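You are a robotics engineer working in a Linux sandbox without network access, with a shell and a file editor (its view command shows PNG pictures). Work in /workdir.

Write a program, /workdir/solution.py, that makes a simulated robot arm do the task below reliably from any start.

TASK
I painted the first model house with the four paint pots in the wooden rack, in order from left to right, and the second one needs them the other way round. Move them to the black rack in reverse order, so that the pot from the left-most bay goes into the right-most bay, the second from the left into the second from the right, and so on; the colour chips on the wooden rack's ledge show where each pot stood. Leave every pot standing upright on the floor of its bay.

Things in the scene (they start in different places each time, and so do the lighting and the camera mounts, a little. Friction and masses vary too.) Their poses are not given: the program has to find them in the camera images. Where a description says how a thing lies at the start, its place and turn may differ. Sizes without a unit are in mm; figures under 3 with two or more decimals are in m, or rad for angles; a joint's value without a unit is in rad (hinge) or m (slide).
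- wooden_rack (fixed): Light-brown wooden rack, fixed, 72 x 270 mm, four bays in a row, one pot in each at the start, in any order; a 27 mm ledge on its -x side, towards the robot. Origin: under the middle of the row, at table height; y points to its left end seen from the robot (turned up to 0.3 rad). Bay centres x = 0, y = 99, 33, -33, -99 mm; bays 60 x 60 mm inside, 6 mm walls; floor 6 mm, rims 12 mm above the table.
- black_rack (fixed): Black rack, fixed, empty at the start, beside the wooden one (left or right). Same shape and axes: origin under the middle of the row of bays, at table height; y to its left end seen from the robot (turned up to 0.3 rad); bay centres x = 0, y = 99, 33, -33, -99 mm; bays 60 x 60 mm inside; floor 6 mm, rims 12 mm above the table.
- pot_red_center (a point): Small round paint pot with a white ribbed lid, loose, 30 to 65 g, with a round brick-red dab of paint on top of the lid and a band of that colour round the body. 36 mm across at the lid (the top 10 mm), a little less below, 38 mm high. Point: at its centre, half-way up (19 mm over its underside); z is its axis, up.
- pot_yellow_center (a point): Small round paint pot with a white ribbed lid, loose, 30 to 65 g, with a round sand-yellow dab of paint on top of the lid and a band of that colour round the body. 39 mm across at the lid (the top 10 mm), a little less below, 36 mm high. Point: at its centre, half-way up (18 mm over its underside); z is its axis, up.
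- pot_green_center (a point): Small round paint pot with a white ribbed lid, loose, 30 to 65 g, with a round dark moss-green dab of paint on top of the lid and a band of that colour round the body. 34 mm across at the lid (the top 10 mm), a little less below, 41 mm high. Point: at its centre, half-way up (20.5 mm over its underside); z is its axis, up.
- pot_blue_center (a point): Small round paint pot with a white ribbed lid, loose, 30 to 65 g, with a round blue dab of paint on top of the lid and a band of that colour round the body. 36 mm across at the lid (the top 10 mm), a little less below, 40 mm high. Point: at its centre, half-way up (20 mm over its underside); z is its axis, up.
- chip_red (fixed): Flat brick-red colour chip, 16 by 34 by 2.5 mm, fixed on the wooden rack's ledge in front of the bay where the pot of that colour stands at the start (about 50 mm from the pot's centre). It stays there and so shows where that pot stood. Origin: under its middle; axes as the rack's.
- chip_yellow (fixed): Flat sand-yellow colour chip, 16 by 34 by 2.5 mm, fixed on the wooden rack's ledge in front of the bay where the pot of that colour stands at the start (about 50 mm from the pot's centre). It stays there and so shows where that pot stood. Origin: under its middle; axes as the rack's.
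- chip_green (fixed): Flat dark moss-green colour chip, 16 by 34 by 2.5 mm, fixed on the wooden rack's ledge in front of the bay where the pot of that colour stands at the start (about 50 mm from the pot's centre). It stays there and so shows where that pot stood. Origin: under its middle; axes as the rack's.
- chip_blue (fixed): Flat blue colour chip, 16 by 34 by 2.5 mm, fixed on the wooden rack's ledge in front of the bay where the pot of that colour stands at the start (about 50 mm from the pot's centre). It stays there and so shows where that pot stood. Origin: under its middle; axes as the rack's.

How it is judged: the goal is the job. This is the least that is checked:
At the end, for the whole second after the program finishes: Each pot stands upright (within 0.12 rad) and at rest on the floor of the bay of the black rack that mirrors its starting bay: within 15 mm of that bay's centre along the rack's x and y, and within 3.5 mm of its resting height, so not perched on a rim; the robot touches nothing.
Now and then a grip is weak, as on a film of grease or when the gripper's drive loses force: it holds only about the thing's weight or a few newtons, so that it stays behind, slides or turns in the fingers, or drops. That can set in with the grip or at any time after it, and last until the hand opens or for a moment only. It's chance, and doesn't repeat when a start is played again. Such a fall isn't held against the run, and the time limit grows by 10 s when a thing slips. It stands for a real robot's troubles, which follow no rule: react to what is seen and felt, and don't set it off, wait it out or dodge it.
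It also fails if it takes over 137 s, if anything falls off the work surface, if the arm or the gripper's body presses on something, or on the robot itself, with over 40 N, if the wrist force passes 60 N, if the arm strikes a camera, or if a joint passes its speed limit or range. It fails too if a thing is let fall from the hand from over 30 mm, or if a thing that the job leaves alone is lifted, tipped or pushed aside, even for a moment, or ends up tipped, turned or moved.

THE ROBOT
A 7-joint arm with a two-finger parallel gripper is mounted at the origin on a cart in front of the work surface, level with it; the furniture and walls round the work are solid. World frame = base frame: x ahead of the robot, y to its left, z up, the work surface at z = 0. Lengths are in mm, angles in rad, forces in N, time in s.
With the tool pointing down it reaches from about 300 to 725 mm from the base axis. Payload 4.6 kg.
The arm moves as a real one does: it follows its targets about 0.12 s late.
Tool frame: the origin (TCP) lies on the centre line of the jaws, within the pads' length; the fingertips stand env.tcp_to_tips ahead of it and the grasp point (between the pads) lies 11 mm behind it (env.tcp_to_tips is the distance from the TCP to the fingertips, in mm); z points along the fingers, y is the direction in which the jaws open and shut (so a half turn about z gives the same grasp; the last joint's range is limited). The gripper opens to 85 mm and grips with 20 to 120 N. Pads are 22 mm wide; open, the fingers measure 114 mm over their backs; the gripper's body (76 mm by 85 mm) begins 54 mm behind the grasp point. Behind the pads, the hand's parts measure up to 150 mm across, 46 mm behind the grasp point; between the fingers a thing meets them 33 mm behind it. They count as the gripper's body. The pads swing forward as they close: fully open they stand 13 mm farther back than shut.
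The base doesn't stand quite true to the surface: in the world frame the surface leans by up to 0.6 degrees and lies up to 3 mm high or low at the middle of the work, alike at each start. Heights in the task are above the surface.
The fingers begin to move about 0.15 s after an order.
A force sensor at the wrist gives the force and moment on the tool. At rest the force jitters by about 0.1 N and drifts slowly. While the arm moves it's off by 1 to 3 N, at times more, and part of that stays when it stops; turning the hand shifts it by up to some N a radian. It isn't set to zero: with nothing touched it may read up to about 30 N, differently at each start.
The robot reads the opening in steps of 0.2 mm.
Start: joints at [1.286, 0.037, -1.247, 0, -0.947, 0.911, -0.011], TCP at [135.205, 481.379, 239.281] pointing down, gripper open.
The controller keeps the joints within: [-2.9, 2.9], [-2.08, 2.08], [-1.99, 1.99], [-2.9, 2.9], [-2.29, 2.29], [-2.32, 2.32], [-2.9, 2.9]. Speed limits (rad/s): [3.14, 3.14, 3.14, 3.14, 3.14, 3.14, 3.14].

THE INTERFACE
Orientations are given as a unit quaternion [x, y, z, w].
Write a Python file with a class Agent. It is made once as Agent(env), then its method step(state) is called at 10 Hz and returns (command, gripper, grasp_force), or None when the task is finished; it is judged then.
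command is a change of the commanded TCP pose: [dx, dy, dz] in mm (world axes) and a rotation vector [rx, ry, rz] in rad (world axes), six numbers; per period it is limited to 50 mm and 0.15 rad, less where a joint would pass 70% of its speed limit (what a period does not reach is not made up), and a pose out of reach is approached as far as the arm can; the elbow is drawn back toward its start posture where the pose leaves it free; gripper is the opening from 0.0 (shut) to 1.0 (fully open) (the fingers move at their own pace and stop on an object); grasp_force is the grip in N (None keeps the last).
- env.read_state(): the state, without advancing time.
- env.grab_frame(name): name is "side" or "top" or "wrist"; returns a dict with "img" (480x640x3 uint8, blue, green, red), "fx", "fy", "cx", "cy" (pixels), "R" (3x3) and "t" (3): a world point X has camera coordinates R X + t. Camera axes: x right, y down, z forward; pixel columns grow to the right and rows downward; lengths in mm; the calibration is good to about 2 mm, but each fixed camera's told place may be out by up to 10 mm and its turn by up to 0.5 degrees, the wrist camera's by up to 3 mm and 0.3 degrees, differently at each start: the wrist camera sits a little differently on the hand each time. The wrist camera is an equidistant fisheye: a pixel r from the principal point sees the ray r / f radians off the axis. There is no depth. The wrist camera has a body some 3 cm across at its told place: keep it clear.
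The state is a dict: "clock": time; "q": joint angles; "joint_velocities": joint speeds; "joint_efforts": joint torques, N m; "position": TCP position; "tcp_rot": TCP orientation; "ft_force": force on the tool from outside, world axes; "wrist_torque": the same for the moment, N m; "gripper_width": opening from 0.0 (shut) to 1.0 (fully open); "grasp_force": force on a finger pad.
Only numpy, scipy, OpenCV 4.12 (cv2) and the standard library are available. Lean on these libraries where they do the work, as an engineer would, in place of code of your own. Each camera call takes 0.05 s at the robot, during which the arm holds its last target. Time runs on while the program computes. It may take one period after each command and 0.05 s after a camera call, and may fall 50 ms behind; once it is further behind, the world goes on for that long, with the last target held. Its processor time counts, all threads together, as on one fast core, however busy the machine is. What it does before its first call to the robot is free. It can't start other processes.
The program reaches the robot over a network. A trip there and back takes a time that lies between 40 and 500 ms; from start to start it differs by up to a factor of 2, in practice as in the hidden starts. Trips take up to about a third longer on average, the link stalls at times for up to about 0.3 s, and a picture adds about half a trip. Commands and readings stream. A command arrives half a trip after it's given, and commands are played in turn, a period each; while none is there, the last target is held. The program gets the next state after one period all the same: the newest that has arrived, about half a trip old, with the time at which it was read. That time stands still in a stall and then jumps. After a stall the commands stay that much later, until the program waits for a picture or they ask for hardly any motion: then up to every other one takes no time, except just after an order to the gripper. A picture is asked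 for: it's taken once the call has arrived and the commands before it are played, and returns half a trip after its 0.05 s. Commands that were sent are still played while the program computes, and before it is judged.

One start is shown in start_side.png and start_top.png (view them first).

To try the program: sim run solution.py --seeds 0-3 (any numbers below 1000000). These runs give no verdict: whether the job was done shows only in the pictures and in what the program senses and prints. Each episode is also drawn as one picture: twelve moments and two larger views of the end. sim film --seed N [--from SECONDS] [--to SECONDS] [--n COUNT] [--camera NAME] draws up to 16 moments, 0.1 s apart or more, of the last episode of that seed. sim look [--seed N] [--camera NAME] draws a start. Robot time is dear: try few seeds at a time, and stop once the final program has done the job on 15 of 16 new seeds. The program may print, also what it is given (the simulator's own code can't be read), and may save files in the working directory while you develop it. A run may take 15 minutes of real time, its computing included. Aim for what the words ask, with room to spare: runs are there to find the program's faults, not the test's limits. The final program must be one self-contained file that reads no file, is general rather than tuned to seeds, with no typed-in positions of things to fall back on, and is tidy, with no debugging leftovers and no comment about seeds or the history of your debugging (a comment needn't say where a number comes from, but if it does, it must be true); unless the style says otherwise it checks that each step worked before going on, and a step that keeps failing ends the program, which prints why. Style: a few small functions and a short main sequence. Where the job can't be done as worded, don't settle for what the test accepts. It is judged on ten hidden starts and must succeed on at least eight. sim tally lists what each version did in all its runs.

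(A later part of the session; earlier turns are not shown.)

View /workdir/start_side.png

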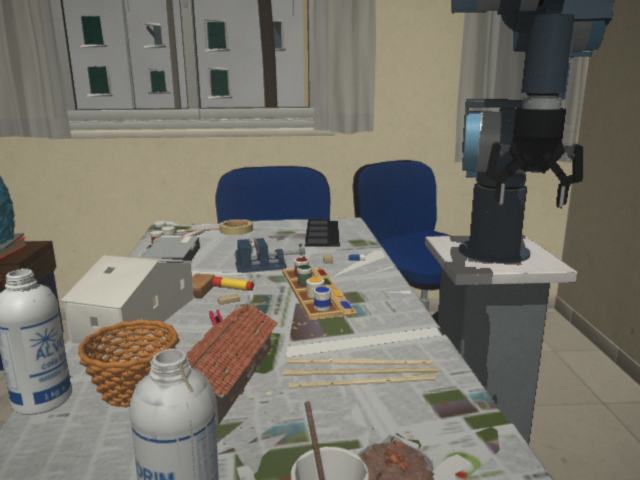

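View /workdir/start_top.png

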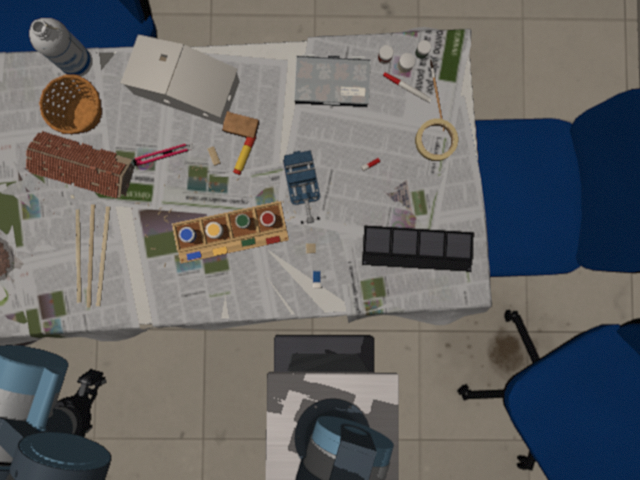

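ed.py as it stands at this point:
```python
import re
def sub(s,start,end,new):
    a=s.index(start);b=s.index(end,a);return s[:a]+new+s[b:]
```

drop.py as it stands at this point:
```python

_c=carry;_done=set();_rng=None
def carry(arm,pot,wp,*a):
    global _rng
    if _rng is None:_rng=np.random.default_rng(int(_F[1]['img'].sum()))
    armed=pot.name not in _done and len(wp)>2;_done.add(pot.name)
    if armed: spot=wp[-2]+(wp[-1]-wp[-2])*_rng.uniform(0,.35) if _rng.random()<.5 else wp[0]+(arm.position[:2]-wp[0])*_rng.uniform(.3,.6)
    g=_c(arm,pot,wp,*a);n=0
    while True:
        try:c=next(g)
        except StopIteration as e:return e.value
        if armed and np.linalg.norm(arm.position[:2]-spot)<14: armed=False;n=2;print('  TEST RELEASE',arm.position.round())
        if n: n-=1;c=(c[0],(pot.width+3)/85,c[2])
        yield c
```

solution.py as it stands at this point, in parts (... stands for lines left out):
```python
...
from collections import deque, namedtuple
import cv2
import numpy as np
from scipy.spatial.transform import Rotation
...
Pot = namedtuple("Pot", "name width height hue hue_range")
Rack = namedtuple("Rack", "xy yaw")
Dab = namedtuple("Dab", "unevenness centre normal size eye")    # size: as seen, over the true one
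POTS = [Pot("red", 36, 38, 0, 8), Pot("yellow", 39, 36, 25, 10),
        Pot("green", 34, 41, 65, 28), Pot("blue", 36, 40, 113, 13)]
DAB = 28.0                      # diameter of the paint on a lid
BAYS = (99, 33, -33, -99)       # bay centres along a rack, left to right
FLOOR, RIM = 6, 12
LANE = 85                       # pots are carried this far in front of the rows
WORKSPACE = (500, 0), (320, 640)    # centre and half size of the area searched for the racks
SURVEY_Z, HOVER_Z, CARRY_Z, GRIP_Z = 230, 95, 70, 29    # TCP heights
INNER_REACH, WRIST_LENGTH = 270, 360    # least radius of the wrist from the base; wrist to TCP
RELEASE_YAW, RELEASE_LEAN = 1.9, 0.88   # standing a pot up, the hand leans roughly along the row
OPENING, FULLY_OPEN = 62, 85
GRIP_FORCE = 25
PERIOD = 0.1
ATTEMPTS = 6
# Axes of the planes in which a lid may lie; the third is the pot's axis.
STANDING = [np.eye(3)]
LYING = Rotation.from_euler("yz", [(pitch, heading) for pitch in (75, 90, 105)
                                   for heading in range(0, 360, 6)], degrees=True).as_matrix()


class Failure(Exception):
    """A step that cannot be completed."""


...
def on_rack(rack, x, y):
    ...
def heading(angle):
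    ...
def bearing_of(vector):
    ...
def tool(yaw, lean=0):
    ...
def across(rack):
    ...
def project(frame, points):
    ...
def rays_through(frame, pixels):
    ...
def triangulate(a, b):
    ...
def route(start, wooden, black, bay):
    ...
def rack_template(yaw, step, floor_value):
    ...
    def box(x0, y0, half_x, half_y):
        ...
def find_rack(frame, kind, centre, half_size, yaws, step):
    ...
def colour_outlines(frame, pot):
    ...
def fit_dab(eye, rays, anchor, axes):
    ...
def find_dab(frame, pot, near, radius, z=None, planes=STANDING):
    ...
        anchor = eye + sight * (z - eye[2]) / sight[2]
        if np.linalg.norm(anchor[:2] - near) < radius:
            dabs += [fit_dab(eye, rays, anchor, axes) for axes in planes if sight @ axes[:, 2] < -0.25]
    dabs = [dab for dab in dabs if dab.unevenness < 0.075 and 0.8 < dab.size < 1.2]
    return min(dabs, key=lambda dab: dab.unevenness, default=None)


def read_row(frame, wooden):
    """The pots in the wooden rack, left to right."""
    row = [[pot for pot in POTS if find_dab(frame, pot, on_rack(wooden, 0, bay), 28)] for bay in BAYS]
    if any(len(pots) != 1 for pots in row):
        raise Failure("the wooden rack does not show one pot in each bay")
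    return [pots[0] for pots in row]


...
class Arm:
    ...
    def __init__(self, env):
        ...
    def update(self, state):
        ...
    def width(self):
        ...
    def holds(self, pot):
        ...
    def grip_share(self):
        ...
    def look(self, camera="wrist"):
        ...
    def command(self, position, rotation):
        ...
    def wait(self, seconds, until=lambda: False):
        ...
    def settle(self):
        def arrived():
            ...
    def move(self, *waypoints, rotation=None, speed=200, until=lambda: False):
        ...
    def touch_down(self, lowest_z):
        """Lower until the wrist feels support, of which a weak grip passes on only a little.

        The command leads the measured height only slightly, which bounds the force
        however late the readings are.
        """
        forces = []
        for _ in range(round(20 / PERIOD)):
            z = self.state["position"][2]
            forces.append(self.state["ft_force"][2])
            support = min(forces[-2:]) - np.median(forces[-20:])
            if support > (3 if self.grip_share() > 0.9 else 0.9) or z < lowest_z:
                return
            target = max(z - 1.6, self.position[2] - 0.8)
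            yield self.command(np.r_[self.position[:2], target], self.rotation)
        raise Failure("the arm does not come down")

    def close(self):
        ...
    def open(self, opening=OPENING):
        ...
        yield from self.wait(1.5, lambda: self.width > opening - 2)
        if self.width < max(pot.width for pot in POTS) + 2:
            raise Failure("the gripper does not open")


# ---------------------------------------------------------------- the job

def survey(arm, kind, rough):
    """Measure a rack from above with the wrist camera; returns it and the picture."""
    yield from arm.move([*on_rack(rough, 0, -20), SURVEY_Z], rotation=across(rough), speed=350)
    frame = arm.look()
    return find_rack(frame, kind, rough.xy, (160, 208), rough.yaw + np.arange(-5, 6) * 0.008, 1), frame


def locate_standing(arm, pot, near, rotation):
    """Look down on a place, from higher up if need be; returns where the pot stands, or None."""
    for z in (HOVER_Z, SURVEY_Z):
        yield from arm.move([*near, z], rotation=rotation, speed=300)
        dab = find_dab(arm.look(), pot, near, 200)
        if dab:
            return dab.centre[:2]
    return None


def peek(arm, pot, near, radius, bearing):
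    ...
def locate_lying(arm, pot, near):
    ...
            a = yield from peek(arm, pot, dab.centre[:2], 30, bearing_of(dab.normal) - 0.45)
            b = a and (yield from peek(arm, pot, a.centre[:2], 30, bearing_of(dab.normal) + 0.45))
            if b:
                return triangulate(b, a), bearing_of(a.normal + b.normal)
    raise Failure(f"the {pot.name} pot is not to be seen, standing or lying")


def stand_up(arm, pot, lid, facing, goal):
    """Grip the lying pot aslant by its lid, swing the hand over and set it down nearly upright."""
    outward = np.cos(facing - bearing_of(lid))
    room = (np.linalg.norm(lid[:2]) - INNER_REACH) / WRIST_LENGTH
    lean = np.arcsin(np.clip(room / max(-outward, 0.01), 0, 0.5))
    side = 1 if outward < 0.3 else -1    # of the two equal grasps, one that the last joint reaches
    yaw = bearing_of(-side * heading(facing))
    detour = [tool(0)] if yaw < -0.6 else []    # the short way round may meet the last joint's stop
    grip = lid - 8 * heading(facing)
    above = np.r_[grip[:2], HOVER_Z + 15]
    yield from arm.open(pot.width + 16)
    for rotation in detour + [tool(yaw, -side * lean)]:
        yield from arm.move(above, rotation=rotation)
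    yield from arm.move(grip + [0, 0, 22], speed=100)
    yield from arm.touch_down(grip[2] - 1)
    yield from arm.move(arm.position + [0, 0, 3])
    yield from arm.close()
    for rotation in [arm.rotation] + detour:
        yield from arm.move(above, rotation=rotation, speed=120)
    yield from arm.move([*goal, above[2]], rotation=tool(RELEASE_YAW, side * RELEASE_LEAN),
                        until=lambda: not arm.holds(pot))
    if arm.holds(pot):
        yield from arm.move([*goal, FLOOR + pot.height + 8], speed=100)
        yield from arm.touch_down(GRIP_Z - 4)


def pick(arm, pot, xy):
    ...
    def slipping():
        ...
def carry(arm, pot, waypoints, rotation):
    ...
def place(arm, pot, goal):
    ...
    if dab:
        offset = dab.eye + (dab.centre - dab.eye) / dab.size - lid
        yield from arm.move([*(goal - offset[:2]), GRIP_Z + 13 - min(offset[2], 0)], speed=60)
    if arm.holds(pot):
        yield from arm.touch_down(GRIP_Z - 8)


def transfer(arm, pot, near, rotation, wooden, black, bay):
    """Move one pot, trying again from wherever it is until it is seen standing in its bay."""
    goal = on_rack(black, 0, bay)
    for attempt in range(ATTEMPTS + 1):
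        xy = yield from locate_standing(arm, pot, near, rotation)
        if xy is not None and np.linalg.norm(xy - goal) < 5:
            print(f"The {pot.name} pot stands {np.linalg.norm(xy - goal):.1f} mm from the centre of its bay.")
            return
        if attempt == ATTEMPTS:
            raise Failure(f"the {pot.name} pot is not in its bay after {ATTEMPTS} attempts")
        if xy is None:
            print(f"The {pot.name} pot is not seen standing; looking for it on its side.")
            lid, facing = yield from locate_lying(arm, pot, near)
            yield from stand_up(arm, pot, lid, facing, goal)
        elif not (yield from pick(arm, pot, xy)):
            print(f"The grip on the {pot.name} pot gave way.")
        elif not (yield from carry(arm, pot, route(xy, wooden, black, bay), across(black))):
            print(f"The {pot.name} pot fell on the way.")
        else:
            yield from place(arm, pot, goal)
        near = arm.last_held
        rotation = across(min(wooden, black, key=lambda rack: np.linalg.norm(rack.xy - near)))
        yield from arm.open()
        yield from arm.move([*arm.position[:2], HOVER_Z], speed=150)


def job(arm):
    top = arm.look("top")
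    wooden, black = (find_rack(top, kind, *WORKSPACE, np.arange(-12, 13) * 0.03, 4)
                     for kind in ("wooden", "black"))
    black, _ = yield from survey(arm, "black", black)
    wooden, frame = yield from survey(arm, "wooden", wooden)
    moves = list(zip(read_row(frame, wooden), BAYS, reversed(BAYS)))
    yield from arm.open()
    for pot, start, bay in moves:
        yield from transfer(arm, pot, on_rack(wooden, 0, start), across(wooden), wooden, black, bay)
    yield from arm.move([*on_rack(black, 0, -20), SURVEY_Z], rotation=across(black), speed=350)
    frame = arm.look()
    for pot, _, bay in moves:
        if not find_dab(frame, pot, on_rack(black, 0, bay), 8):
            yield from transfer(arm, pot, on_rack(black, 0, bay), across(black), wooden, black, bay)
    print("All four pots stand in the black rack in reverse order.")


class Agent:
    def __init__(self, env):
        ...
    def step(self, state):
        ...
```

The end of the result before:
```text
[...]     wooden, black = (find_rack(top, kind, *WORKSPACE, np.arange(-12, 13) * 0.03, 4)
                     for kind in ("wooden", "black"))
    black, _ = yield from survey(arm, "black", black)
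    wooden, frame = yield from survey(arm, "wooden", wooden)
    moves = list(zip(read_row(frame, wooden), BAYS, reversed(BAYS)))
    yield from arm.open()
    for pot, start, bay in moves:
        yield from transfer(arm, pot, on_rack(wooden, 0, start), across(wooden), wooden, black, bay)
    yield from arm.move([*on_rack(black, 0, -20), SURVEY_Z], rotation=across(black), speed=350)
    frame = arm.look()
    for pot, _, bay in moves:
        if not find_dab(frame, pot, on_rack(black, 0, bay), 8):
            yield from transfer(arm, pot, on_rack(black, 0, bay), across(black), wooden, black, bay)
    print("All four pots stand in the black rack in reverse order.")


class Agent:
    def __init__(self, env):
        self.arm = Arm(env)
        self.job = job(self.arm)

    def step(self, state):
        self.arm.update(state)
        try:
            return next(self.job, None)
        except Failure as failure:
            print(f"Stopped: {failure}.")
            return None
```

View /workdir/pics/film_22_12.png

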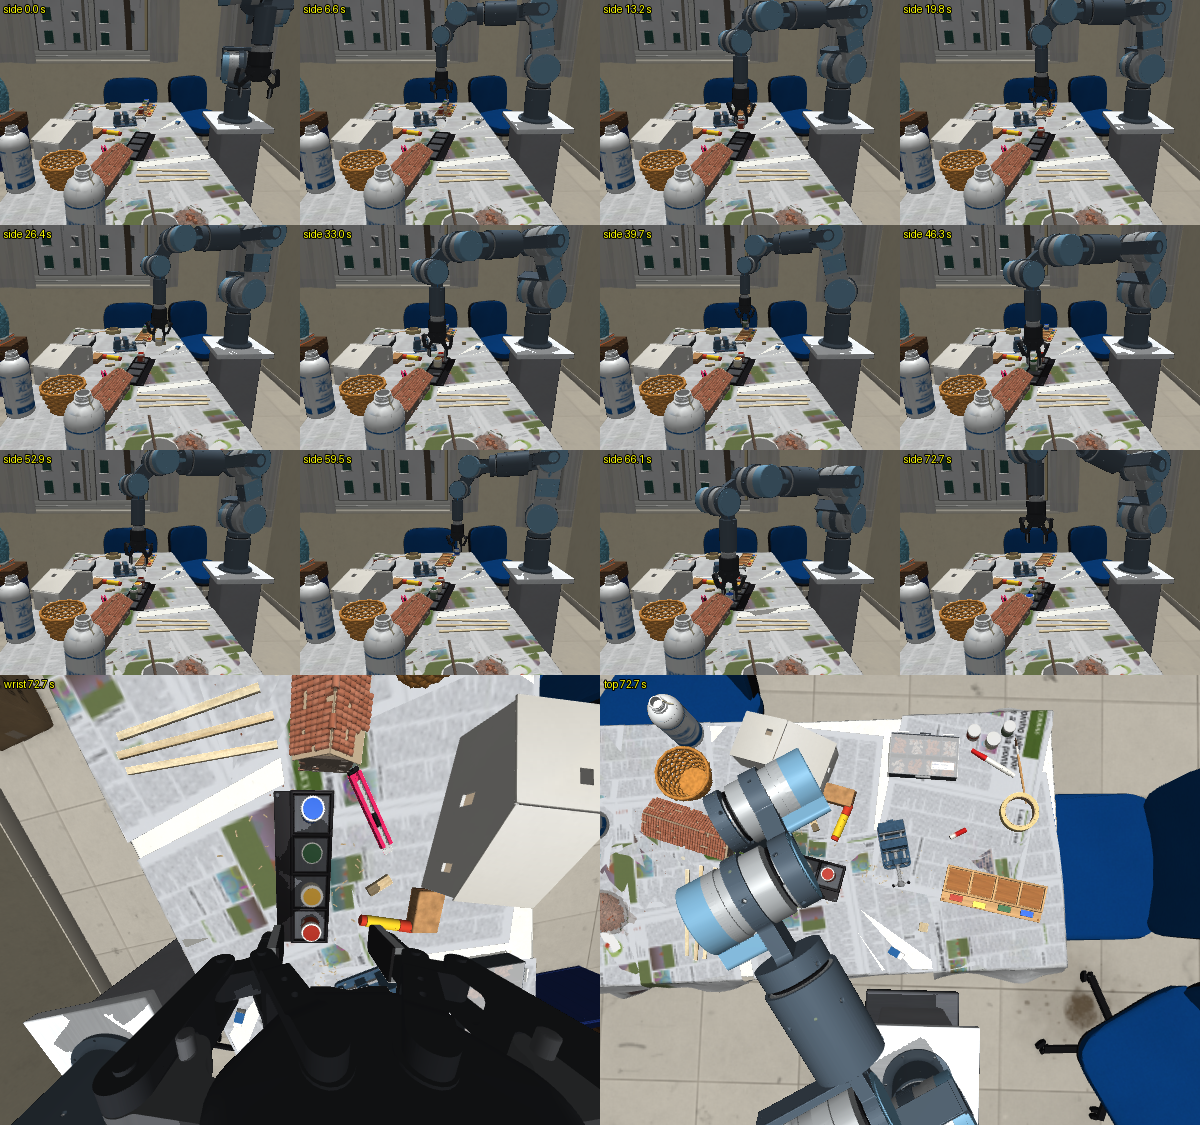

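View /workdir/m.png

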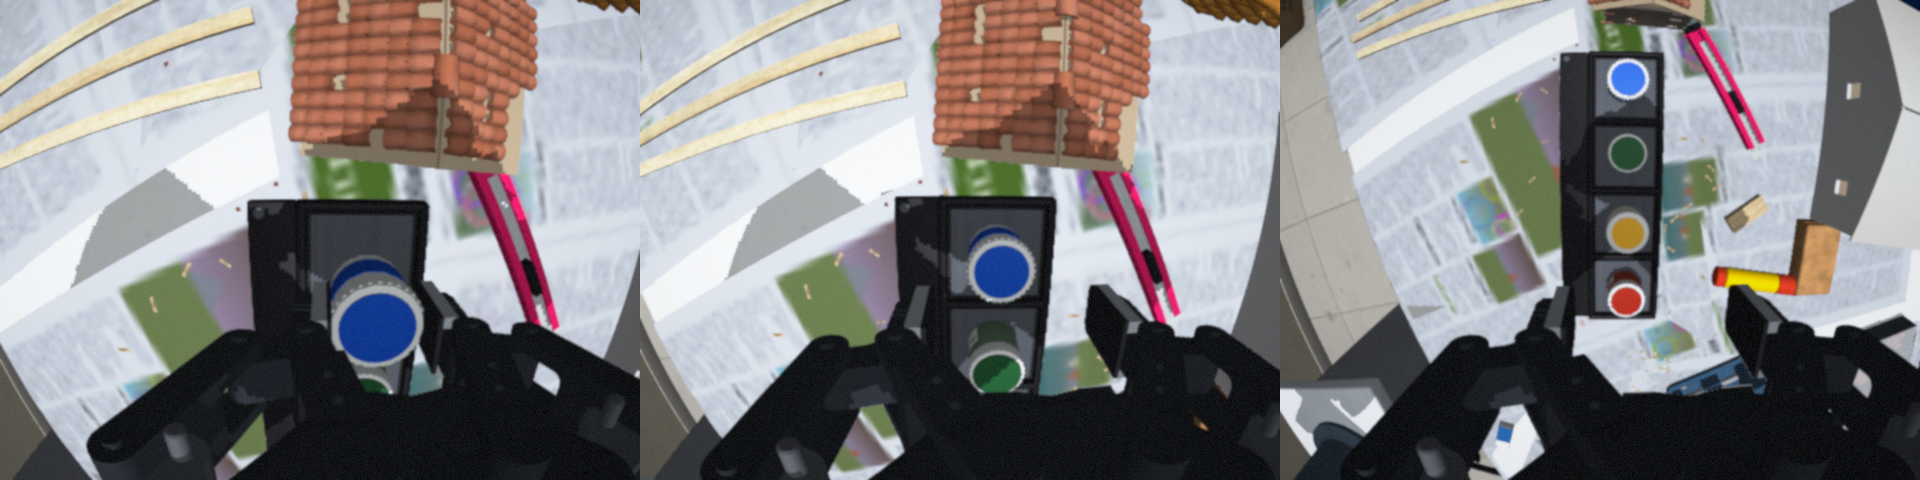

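```bash
cd /workdir; cat > e5.py <<'E'
from ed import *
s=open('solution.py').read()
s=s.replace("(pitch, heading) for","(pitch, bearing) for").replace("for heading in range","for bearing in range")
s=sub(s,"def read_row","# ------","")
s=sub(s,"            support = min(","            target = max",'''            support = forces[-2:] - np.median(forces[-20:])
            if support[-1] > 3 or (self.grip_share() < 0.9 and min(support) > 0.9) or z < lowest_z:
                yield self.command(np.r_[self.position[:2], z], self.rotation)
                return
''')
s=sub(s,"def survey","def locate_standing",'''def overview(arm, rack, shift=-20):
    """A wrist picture of the whole rack."""
    yield from arm.move([*on_rack(rack, 0, shift), SURVEY_Z], rotation=across(rack), speed=350)
    return arm.look()


def measure_rack(arm, top, kind):
    """Find a rack in the top picture, then measure it with the wrist camera."""
    rough = find_rack(top, kind, *WORKSPACE, np.arange(-12, 13) * 0.03, 4)
    frame = yield from overview(arm, rough)
    return find_rack(frame, kind, rough.xy, (160, 208), rough.yaw + np.arange(-5, 6) * 0.008, 1)


def read_row(arm, wooden):
    """The pots in the wooden rack, left to right; looks again from aside if one is missed."""
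    row = {}
    for shift in (-20, 30, -50):
        frame = yield from overview(arm, wooden, shift)
        row.update({bay: pot for bay in BAYS for pot in POTS
                    if find_dab(frame, pot, on_rack(wooden, 0, bay), 28)})
        if len(set(row.values())) == len(POTS):
            return [row[bay] for bay in BAYS]
    raise Failure("the wooden rack does not show one pot in each bay")


''')
s=s.replace('''def stand_up(arm, pot, lid, facing, goal):
    """Grip the lying pot aslant by its lid, swing the hand over and set it down nearly upright."""''','''def stand_up(arm, pot, lid, facing, goal):
    """Grip the lying pot aslant by its lid, swing the hand over and set it down nearly upright at goal."""''')
s=s.replace("arm.position + [0, 0, 3])","arm.position + [0, 0, 1.5])")
s=sub(s,"def transfer","    for attempt",'''def transfer(arm, pot, near, wooden, black, bay):
    """Move one pot, trying again from wherever it is until it is seen standing in its bay."""
    goal = on_rack(black, 0, bay)
    # Of the pot's old and new bay, the one with empty bays on its left has room for a leaning hand.
    roomy_bay = goal if bay < 0 else on_rack(wooden, 0, -bay)
''')
s=s.replace('''        xy = yield from locate_standing(arm, pot, near, rotation)
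''','''        nearest = min(wooden, black, key=lambda rack: np.linalg.norm(rack.xy - near))
        xy = yield from locate_standing(arm, pot, near, across(nearest))
''').replace('''        rotation = across(min(wooden, black, key=lambda rack: np.linalg.norm(rack.xy - near)))
''','').replace("yield from stand_up(arm, pot, lid, facing, goal)","yield from stand_up(arm, pot, lid, facing, roomy_bay)")
s=sub(s,"def job",'    print("All four','''def job(arm):
    top = arm.look("top")
    black = yield from measure_rack(arm, top, "black")
    wooden = yield from measure_rack(arm, top, "wooden")
    pots = yield from read_row(arm, wooden)
    yield from arm.open()
    for pot, bay in zip(pots, BAYS):
        yield from transfer(arm, pot, on_rack(wooden, 0, bay), wooden, black, -bay)
    frame = yield from overview(arm, black)
    for pot, bay in zip(pots, reversed(BAYS)):
        if not find_dab(frame, pot, on_rack(black, 0, bay), 8):
            yield from transfer(arm, pot, on_rack(black, 0, bay), wooden, black, bay)
''')
open('solution.py','w').write(s)
E
python3 e5.py; cat solution.py wrap.py drop.py | sed 's/armed=pot.name not in _done and/armed=pot.name not in _done and len(_done)==2 and/' > devdrop.py; sim run devdrop.py --seeds 5-6 | grep -v 'grip \[' | sed 's/np.float64//g;s/array//g';  sim run solution.py --seeds 100-103
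```

```text
seed 5: ran (117.95 s)
  peaks (forces smoothed over 0.04 s; joint_speed as a share of its limit): {'wrist_N': 16.46, 'joint_speed': 0.44}
  printed:
    black [492 276] -0.27
    black [495 284] -0.27
    wooden [ 448 -196] -0.12
    wooden [ 454 -194] -0.128
      touch z 31.0 t 14.1-18.3
    The green pot stands 1.8 mm from the centre of its bay.
      touch z 31.4 t 30.5-33.9
    The blue pot stands 0.4 mm from the centre of its bay.
      TEST RELEASE [426. 325.  70.]
    The yellow pot fell on the way.
    The yellow pot is not seen standing; looking for it on its side.
      peek t52.3 3.14 ((0.064), ([393., 368.,  19.]), ([-0.81,  0.59,  0.  ]), (1.06))
      peek t53.9 2.06 ((0.031), ([392., 368.,  19.]), ([-0.81,  0.59,  0.  ]), (0.98))
      peek t55.3 2.96 ((0.029), ([392., 368.,  19.]), ([-0.81,  0.59,  0.  ]), (0.97))
      lying [392.3 368.   18.5] 2.51
      touch z 16.6 t 62.2-67.8
      touch z 34.0 t 76.8-80.7
      touch z 32.7 t 93.6-96.0
    The yellow pot stands 3.0 mm from the centre of its bay.
      touch z 33.7 t 110.4-112.9
    The red pot stands 2.1 mm from the centre of its bay.
    All four pots stand in the black rack in reverse order.
    d/r28794.pkl qmax [1.29 0.57 1.99 0.96 1.56 0.99 2.08]
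seed 6: ran (126.18 s, 0.07 s of it while the program computed)
  peaks (forces smoothed over 0.04 s; joint_speed as a share of its limit): {'wrist_N': 15.39, 'joint_speed': 0.42}
  printed:
    black [ 540 -164] -0.09
    black [ 542 -160] -0.098
    wooden [460 272] -0.09
    wooden [463 275] -0.082
      touch z 25.1 t 17.8-22.6
    The red pot stands 0.2 mm from the centre of its bay.
      touch z 28.3 t 30.3-32.6
    The grip on the yellow pot gave way.
      touch z 26.0 t 43.5-48.4
    The yellow pot stands 2.7 mm from the centre of its bay.
      TEST RELEASE [ 480. -117.   70.]
    The blue pot fell on the way.
    The blue pot is not seen standing; looking for it on its side.
      peek t65.8 3.14 ((0.054), ([ 410., -108.,   17.]), ([-1.,  0.,  0.]), (1.0))
      peek t67.0 2.69 ((0.038), ([ 410., -107.,   17.]), ([-0.99, -0.1 ,  0.  ]), (1.0))
      peek t68.3 3.59 ((0.039), ([ 410., -108.,   17.]), ([-1.,  0.,  0.]), (1.04))
      lying [ 409.9 -107.5   17. ] -3.09
      touch z 15.3 t 72.2-78.2
      touch z 39.9 t 85.2-89.0
      touch z 26.6 t 101.1-105.3
    The blue pot stands 1.8 mm from the centre of its bay.
      touch z 27.6 t 116.8-121.1
    The green pot stands 2.2 mm from the centre of its bay.
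    All four pots stand in the black rack in reverse order.
    d/r26275.pkl qmax [1.29 0.76 1.99 0.68 1.97 1.06 2.18]
seed 5 drawn, picture: /workdir/pics/film_24_5.png
seed 6 drawn, picture: /workdir/pics/film_24_6.png
2 run
seed 100: ran (77.53 s)
  peaks (forces smoothed over 0.04 s; joint_speed as a share of its limit): {'wrist_N': 15.57, 'joint_speed': 0.37}
  printed:
    The green pot stands 1.6 mm from the centre of its bay.
    The red pot stands 0.7 mm from the centre of its bay.
    The yellow pot stands 1.3 mm from the centre of its bay.
    The blue pot stands 1.4 mm from the centre of its bay.
    All four pots stand in the black rack in reverse order.
seed 101: ran (68.92 s, 0.05 s of it while the program computed)
  peaks (forces smoothed over 0.04 s; joint_speed as a share of its limit): {'wrist_N': 15.6, 'joint_speed': 0.28}
  printed:
    The blue pot stands 2.3 mm from the centre of its bay.
    The yellow pot stands 1.7 mm from the centre of its bay.
    The green pot stands 0.9 mm from the centre of its bay.
    The red pot stands 2.3 mm from the centre of its bay.
    All four pots stand in the black rack in reverse order.
seed 102: ran (85.54 s)
  peaks (forces smoothed over 0.04 s; joint_speed as a share of its limit): {'wrist_N': 18.24, 'joint_speed': 0.37}
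  printed:
    The red pot stands 3.2 mm from the centre of its bay.
    The yellow pot stands 0.7 mm from the centre of its bay.
    The blue pot stands 2.9 mm from the centre of its bay.
    The green pot stands 1.9 mm from the centre of its bay.
    All four pots stand in the black rack in reverse order.
seed 103: ran (74.2 s)
  peaks (forces smoothed over 0.04 s; joint_speed as a share of its limit): {'wrist_N': 16.61, 'joint_speed': 0.31}
  printed:
    The red pot stands 0.9 mm from the centre of its bay.
    The blue pot stands 2.0 mm from the centre of its bay.
    The grip on the yellow pot gave way.
    The yellow pot stands 1.5 mm from the centre of its bay.
    The green pot stands 1.0 mm from the centre of its bay.
    All four pots stand in the black rack in reverse order.
seed 100 drawn, picture: /workdir/pics/film_28_100.png
seed 101 drawn, picture: /workdir/pics/film_28_101.png
seed 102 drawn, picture: /workdir/pics/film_28_102.png
seed 103 drawn, picture: /workdir/pics/film_28_103.png
4 run
```

```bash
cd /workdir; for r in 104-107 108-111 112-115; do sim run solution.py --seeds $r; done | sed 's/ from the centre of its bay//;s/(forces smoothed.*limit)//'; sim tally | tail -8
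python3 -c "
import cv2,glob,numpy as np
I=[cv2.resize(cv2.imread(glob.glob(f'pics/film_*_{s}.png')[0])[675:],None,fx=.8,fy=.8,interpolation=cv2.INTER_AREA) for s in range(100,116)]
for n,o in (('m',0),('m2',8)): cv2.imwrite(n+'.png',np.vstack([np.hstack(I[o+k:o+k+2]) for k in (0,2,4,6)]))"
```

View /workdir/m.png

View /workdir/m2.png

```text
seed 104: ran (75.46 s, 0.05 s of it while the program computed)
  peaks : {'wrist_N': 19.03, 'joint_speed': 0.36}
  printed:
    The yellow pot stands 2.0 mm.
    The red pot stands 0.7 mm.
    The green pot stands 1.1 mm.
    The blue pot stands 0.3 mm.
    All four pots stand in the black rack in reverse order.
seed 105: ran (77.59 s, 0.1 s of it while the program computed)
  peaks : {'wrist_N': 20.98, 'joint_speed': 0.39}
  printed:
    The blue pot stands 1.7 mm.
    The red pot stands 2.4 mm.
    The green pot stands 1.9 mm.
    The yellow pot stands 1.0 mm.
    All four pots stand in the black rack in reverse order.
seed 106: ran (75.67 s, 0.06 s of it while the program computed)
  peaks : {'wrist_N': 20.01, 'joint_speed': 0.26}
  printed:
    The yellow pot stands 2.7 mm.
    The red pot stands 0.8 mm.
    The blue pot stands 0.5 mm.
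    The green pot stands 0.4 mm.
    All four pots stand in the black rack in reverse order.
seed 107: ran (76.01 s, 0.05 s of it while the program computed)
  peaks : {'wrist_N': 16.45, 'joint_speed': 0.4}
  printed:
    The green pot stands 4.4 mm.
    The blue pot stands 1.3 mm.
    The yellow pot stands 0.8 mm.
    The red pot stands 1.8 mm.
    All four pots stand in the black rack in reverse order.
seed 104 drawn, picture: /workdir/pics/film_32_104.png
seed 105 drawn, picture: /workdir/pics/film_32_105.png
seed 106 drawn, picture: /workdir/pics/film_32_106.png
seed 107 drawn, picture: /workdir/pics/film_32_107.png
4 run
seed 108: ran (77.72 s, 0.05 s of it while the program computed)
  peaks : {'wrist_N': 18.73, 'joint_speed': 0.4}
  printed:
    The red pot stands 1.0 mm.
    The blue pot stands 0.3 mm.
    The green pot stands 1.9 mm.
    The yellow pot stands 1.7 mm.
    All four pots stand in the black rack in reverse order.
seed 109: ran (73.76 s, 0.05 s of it while the program computed)
  peaks : {'wrist_N': 17.25, 'joint_speed': 0.3}
  printed:
    The green pot stands 1.5 mm.
    The yellow pot stands 1.7 mm.
    The red pot stands 2.5 mm.
    The grip on the blue pot gave way.
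    The blue pot stands 1.0 mm.
    All four pots stand in the black rack in reverse order.
seed 110: ran (71.45 s)
  peaks : {'wrist_N': 15.44, 'joint_speed': 0.31}
  printed:
    The red pot stands 0.5 mm.
    The yellow pot stands 3.3 mm.
    The grip on the green pot gave way.
    The green pot stands 1.7 mm.
    The blue pot stands 2.0 mm.
    All four pots stand in the black rack in reverse order.
seed 111: ran (78.98 s)
  peaks : {'wrist_N': 18.87, 'joint_speed': 0.38}
  printed:
    The green pot stands 1.5 mm.
    The yellow pot stands 3.0 mm.
    The blue pot stands 0.8 mm.
    The red pot stands 0.5 mm.
    All four pots stand in the black rack in reverse order.
seed 108 drawn, picture: /workdir/pics/film_36_108.png
seed 109 drawn, picture: /workdir/pics/film_36_109.png
seed 110 drawn, picture: /workdir/pics/film_36_110.png
seed 111 drawn, picture: /workdir/pics/film_36_111.png
4 run
seed 112: ran (90.9 s, 0.05 s of it while the program computed)
  peaks : {'wrist_N': 20.23, 'joint_speed': 0.32}
  printed:
    The green pot stands 1.1 mm.
    The blue pot stands 1.0 mm.
    The red pot stands 2.2 mm.
    The grip on the yellow pot gave way.
    The yellow pot stands 1.8 mm.
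    All four pots stand in the black rack in reverse order.
seed 113: ran (77.03 s, 0.05 s of it while the program computed)
  peaks : {'wrist_N': 19.05, 'joint_speed': 0.3}
  printed:
    The yellow pot stands 1.2 mm.
    The green pot stands 2.2 mm.
    The blue pot stands 1.2 mm.
    The grip on the red pot gave way.
    The red pot stands 1.3 mm.
    All four pots stand in the black rack in reverse order.
seed 114: ran (73.13 s)
  peaks : {'wrist_N': 16.63, 'joint_speed': 0.29}
  printed:
    The green pot stands 1.9 mm.
    The yellow pot stands 1.6 mm.
    The blue pot stands 0.8 mm.
    The red pot stands 0.9 mm.
    All four pots stand in the black rack in reverse order.
seed 115: ran (76.64 s)
  peaks : {'wrist_N': 17.36, 'joint_speed': 0.29}
  printed:
    The blue pot stands 3.2 mm.
    The yellow pot stands 1.5 mm.
    The red pot stands 0.8 mm.
    The green pot stands 2.7 mm.
    All four pots stand in the black rack in reverse order.
seed 112 drawn, picture: /workdir/pics/film_40_112.png
seed 113 drawn, picture: /workdir/pics/film_40_113.png
seed 114 drawn, picture: /workdir/pics/film_40_114.png
seed 115 drawn, picture: /workdir/pics/film_40_115.png
4 run
version 3, dev.py: 4 runs, on seeds 0-3; peak wrist force 17 N, highest fall 0 mm, largest shift of a thing to be left alone 0 mm
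version 4, devdrop.py: 3 runs, on seeds 4-6; peak wrist force 14 N, highest fall 26 mm, largest shift of a thing to be left alone 1 mm
version 5, devdrop.py: 3 runs, on seeds 4-6; peak wrist force 24 N, highest fall 673 mm, largest shift of a thing to be left alone 0 mm
version 6, devdrop.py: 4 runs, on seeds 4-7; peak wrist force 21 N, highest fall 27 mm, largest shift of a thing to be left alone 0 mm
version 7, devdrop.py: 1 runs, on seeds 7; peak wrist force 21 N, highest fall 20 mm, largest shift of a thing to be left alone 0 mm
version 8, dev.py: 5 runs, on seeds 1,10-13; peak wrist force 31 N, highest fall 0 mm, largest shift of a thing to be left alone 0 mm
version 9, devdrop.py: 2 runs, on seeds 5-6; peak wrist force 16 N, highest fall 22 mm, largest shift of a thing to be left alone 0 mm
version 10, solution.py as it stands: 16 runs, on seeds 100-115; peak wrist force 21 N, highest fall 0 mm, largest shift of a thing to be left alone 0 mm
```

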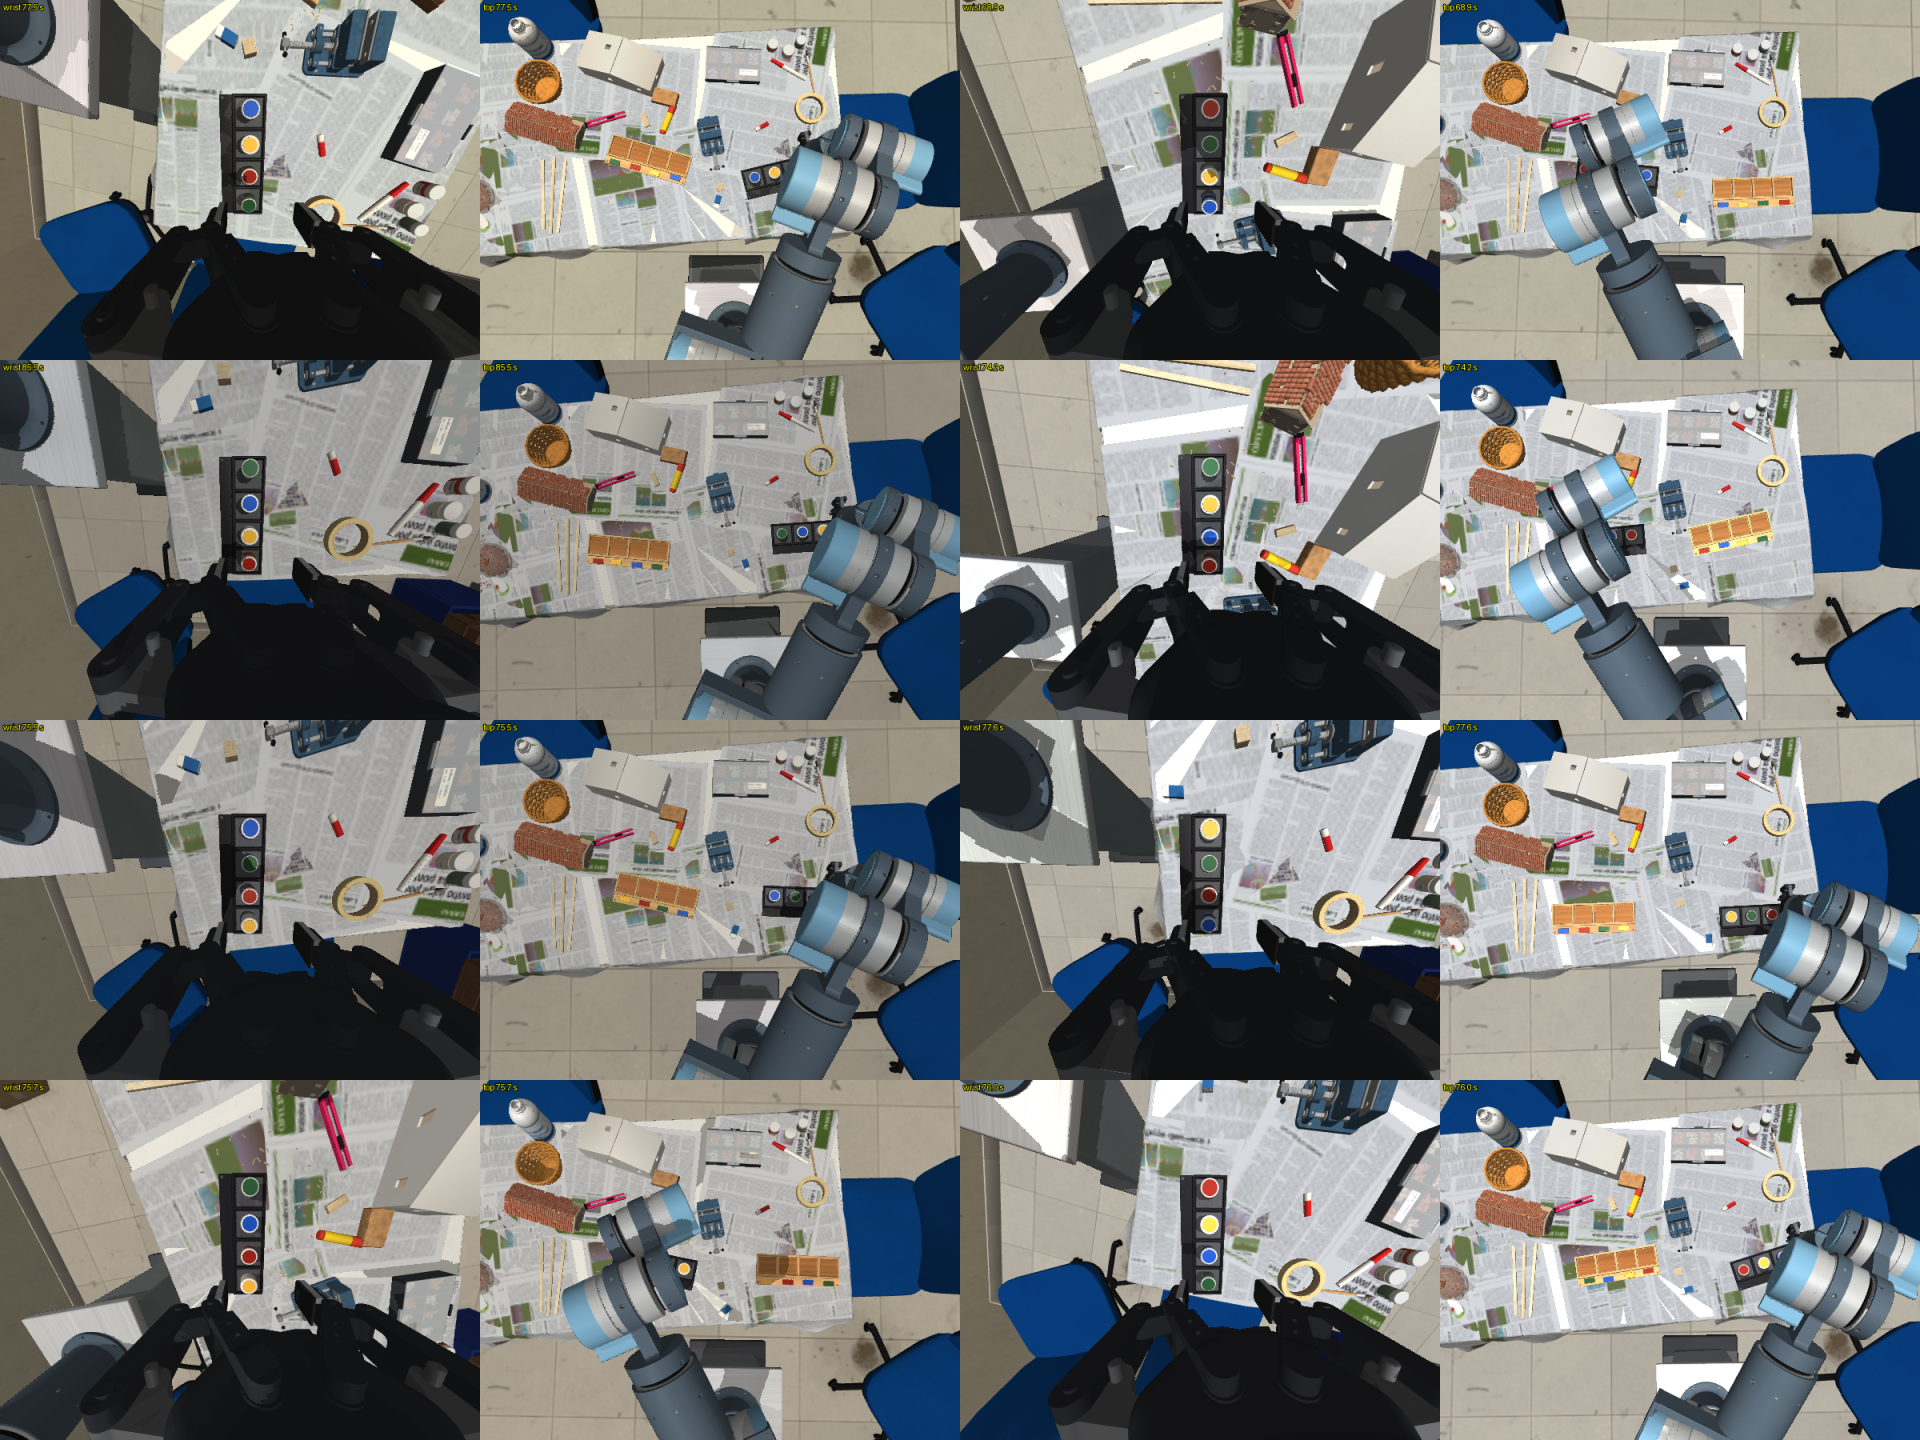

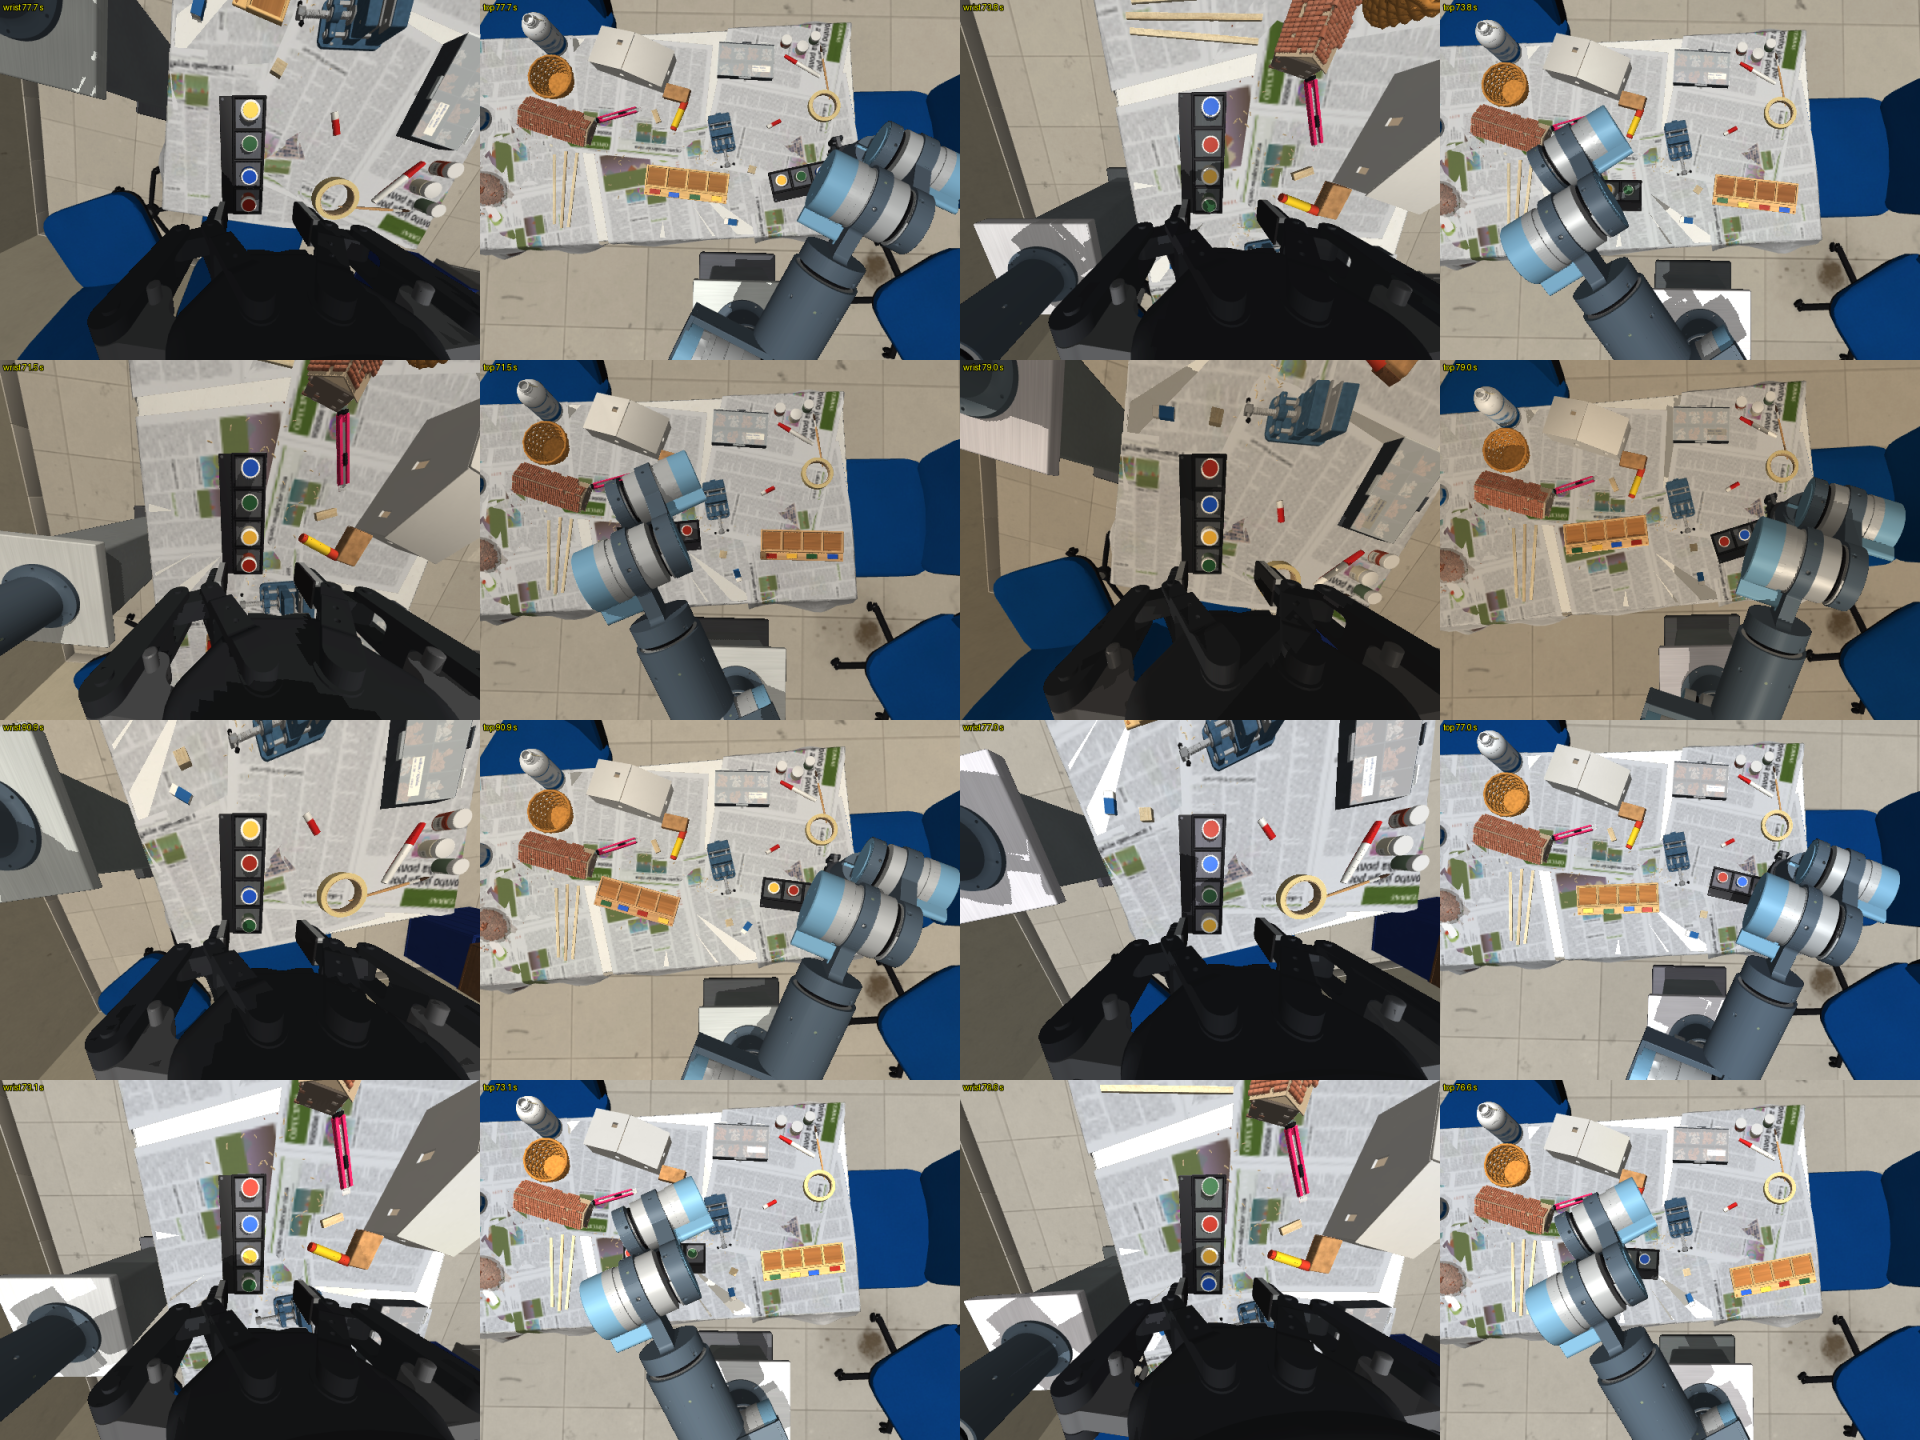

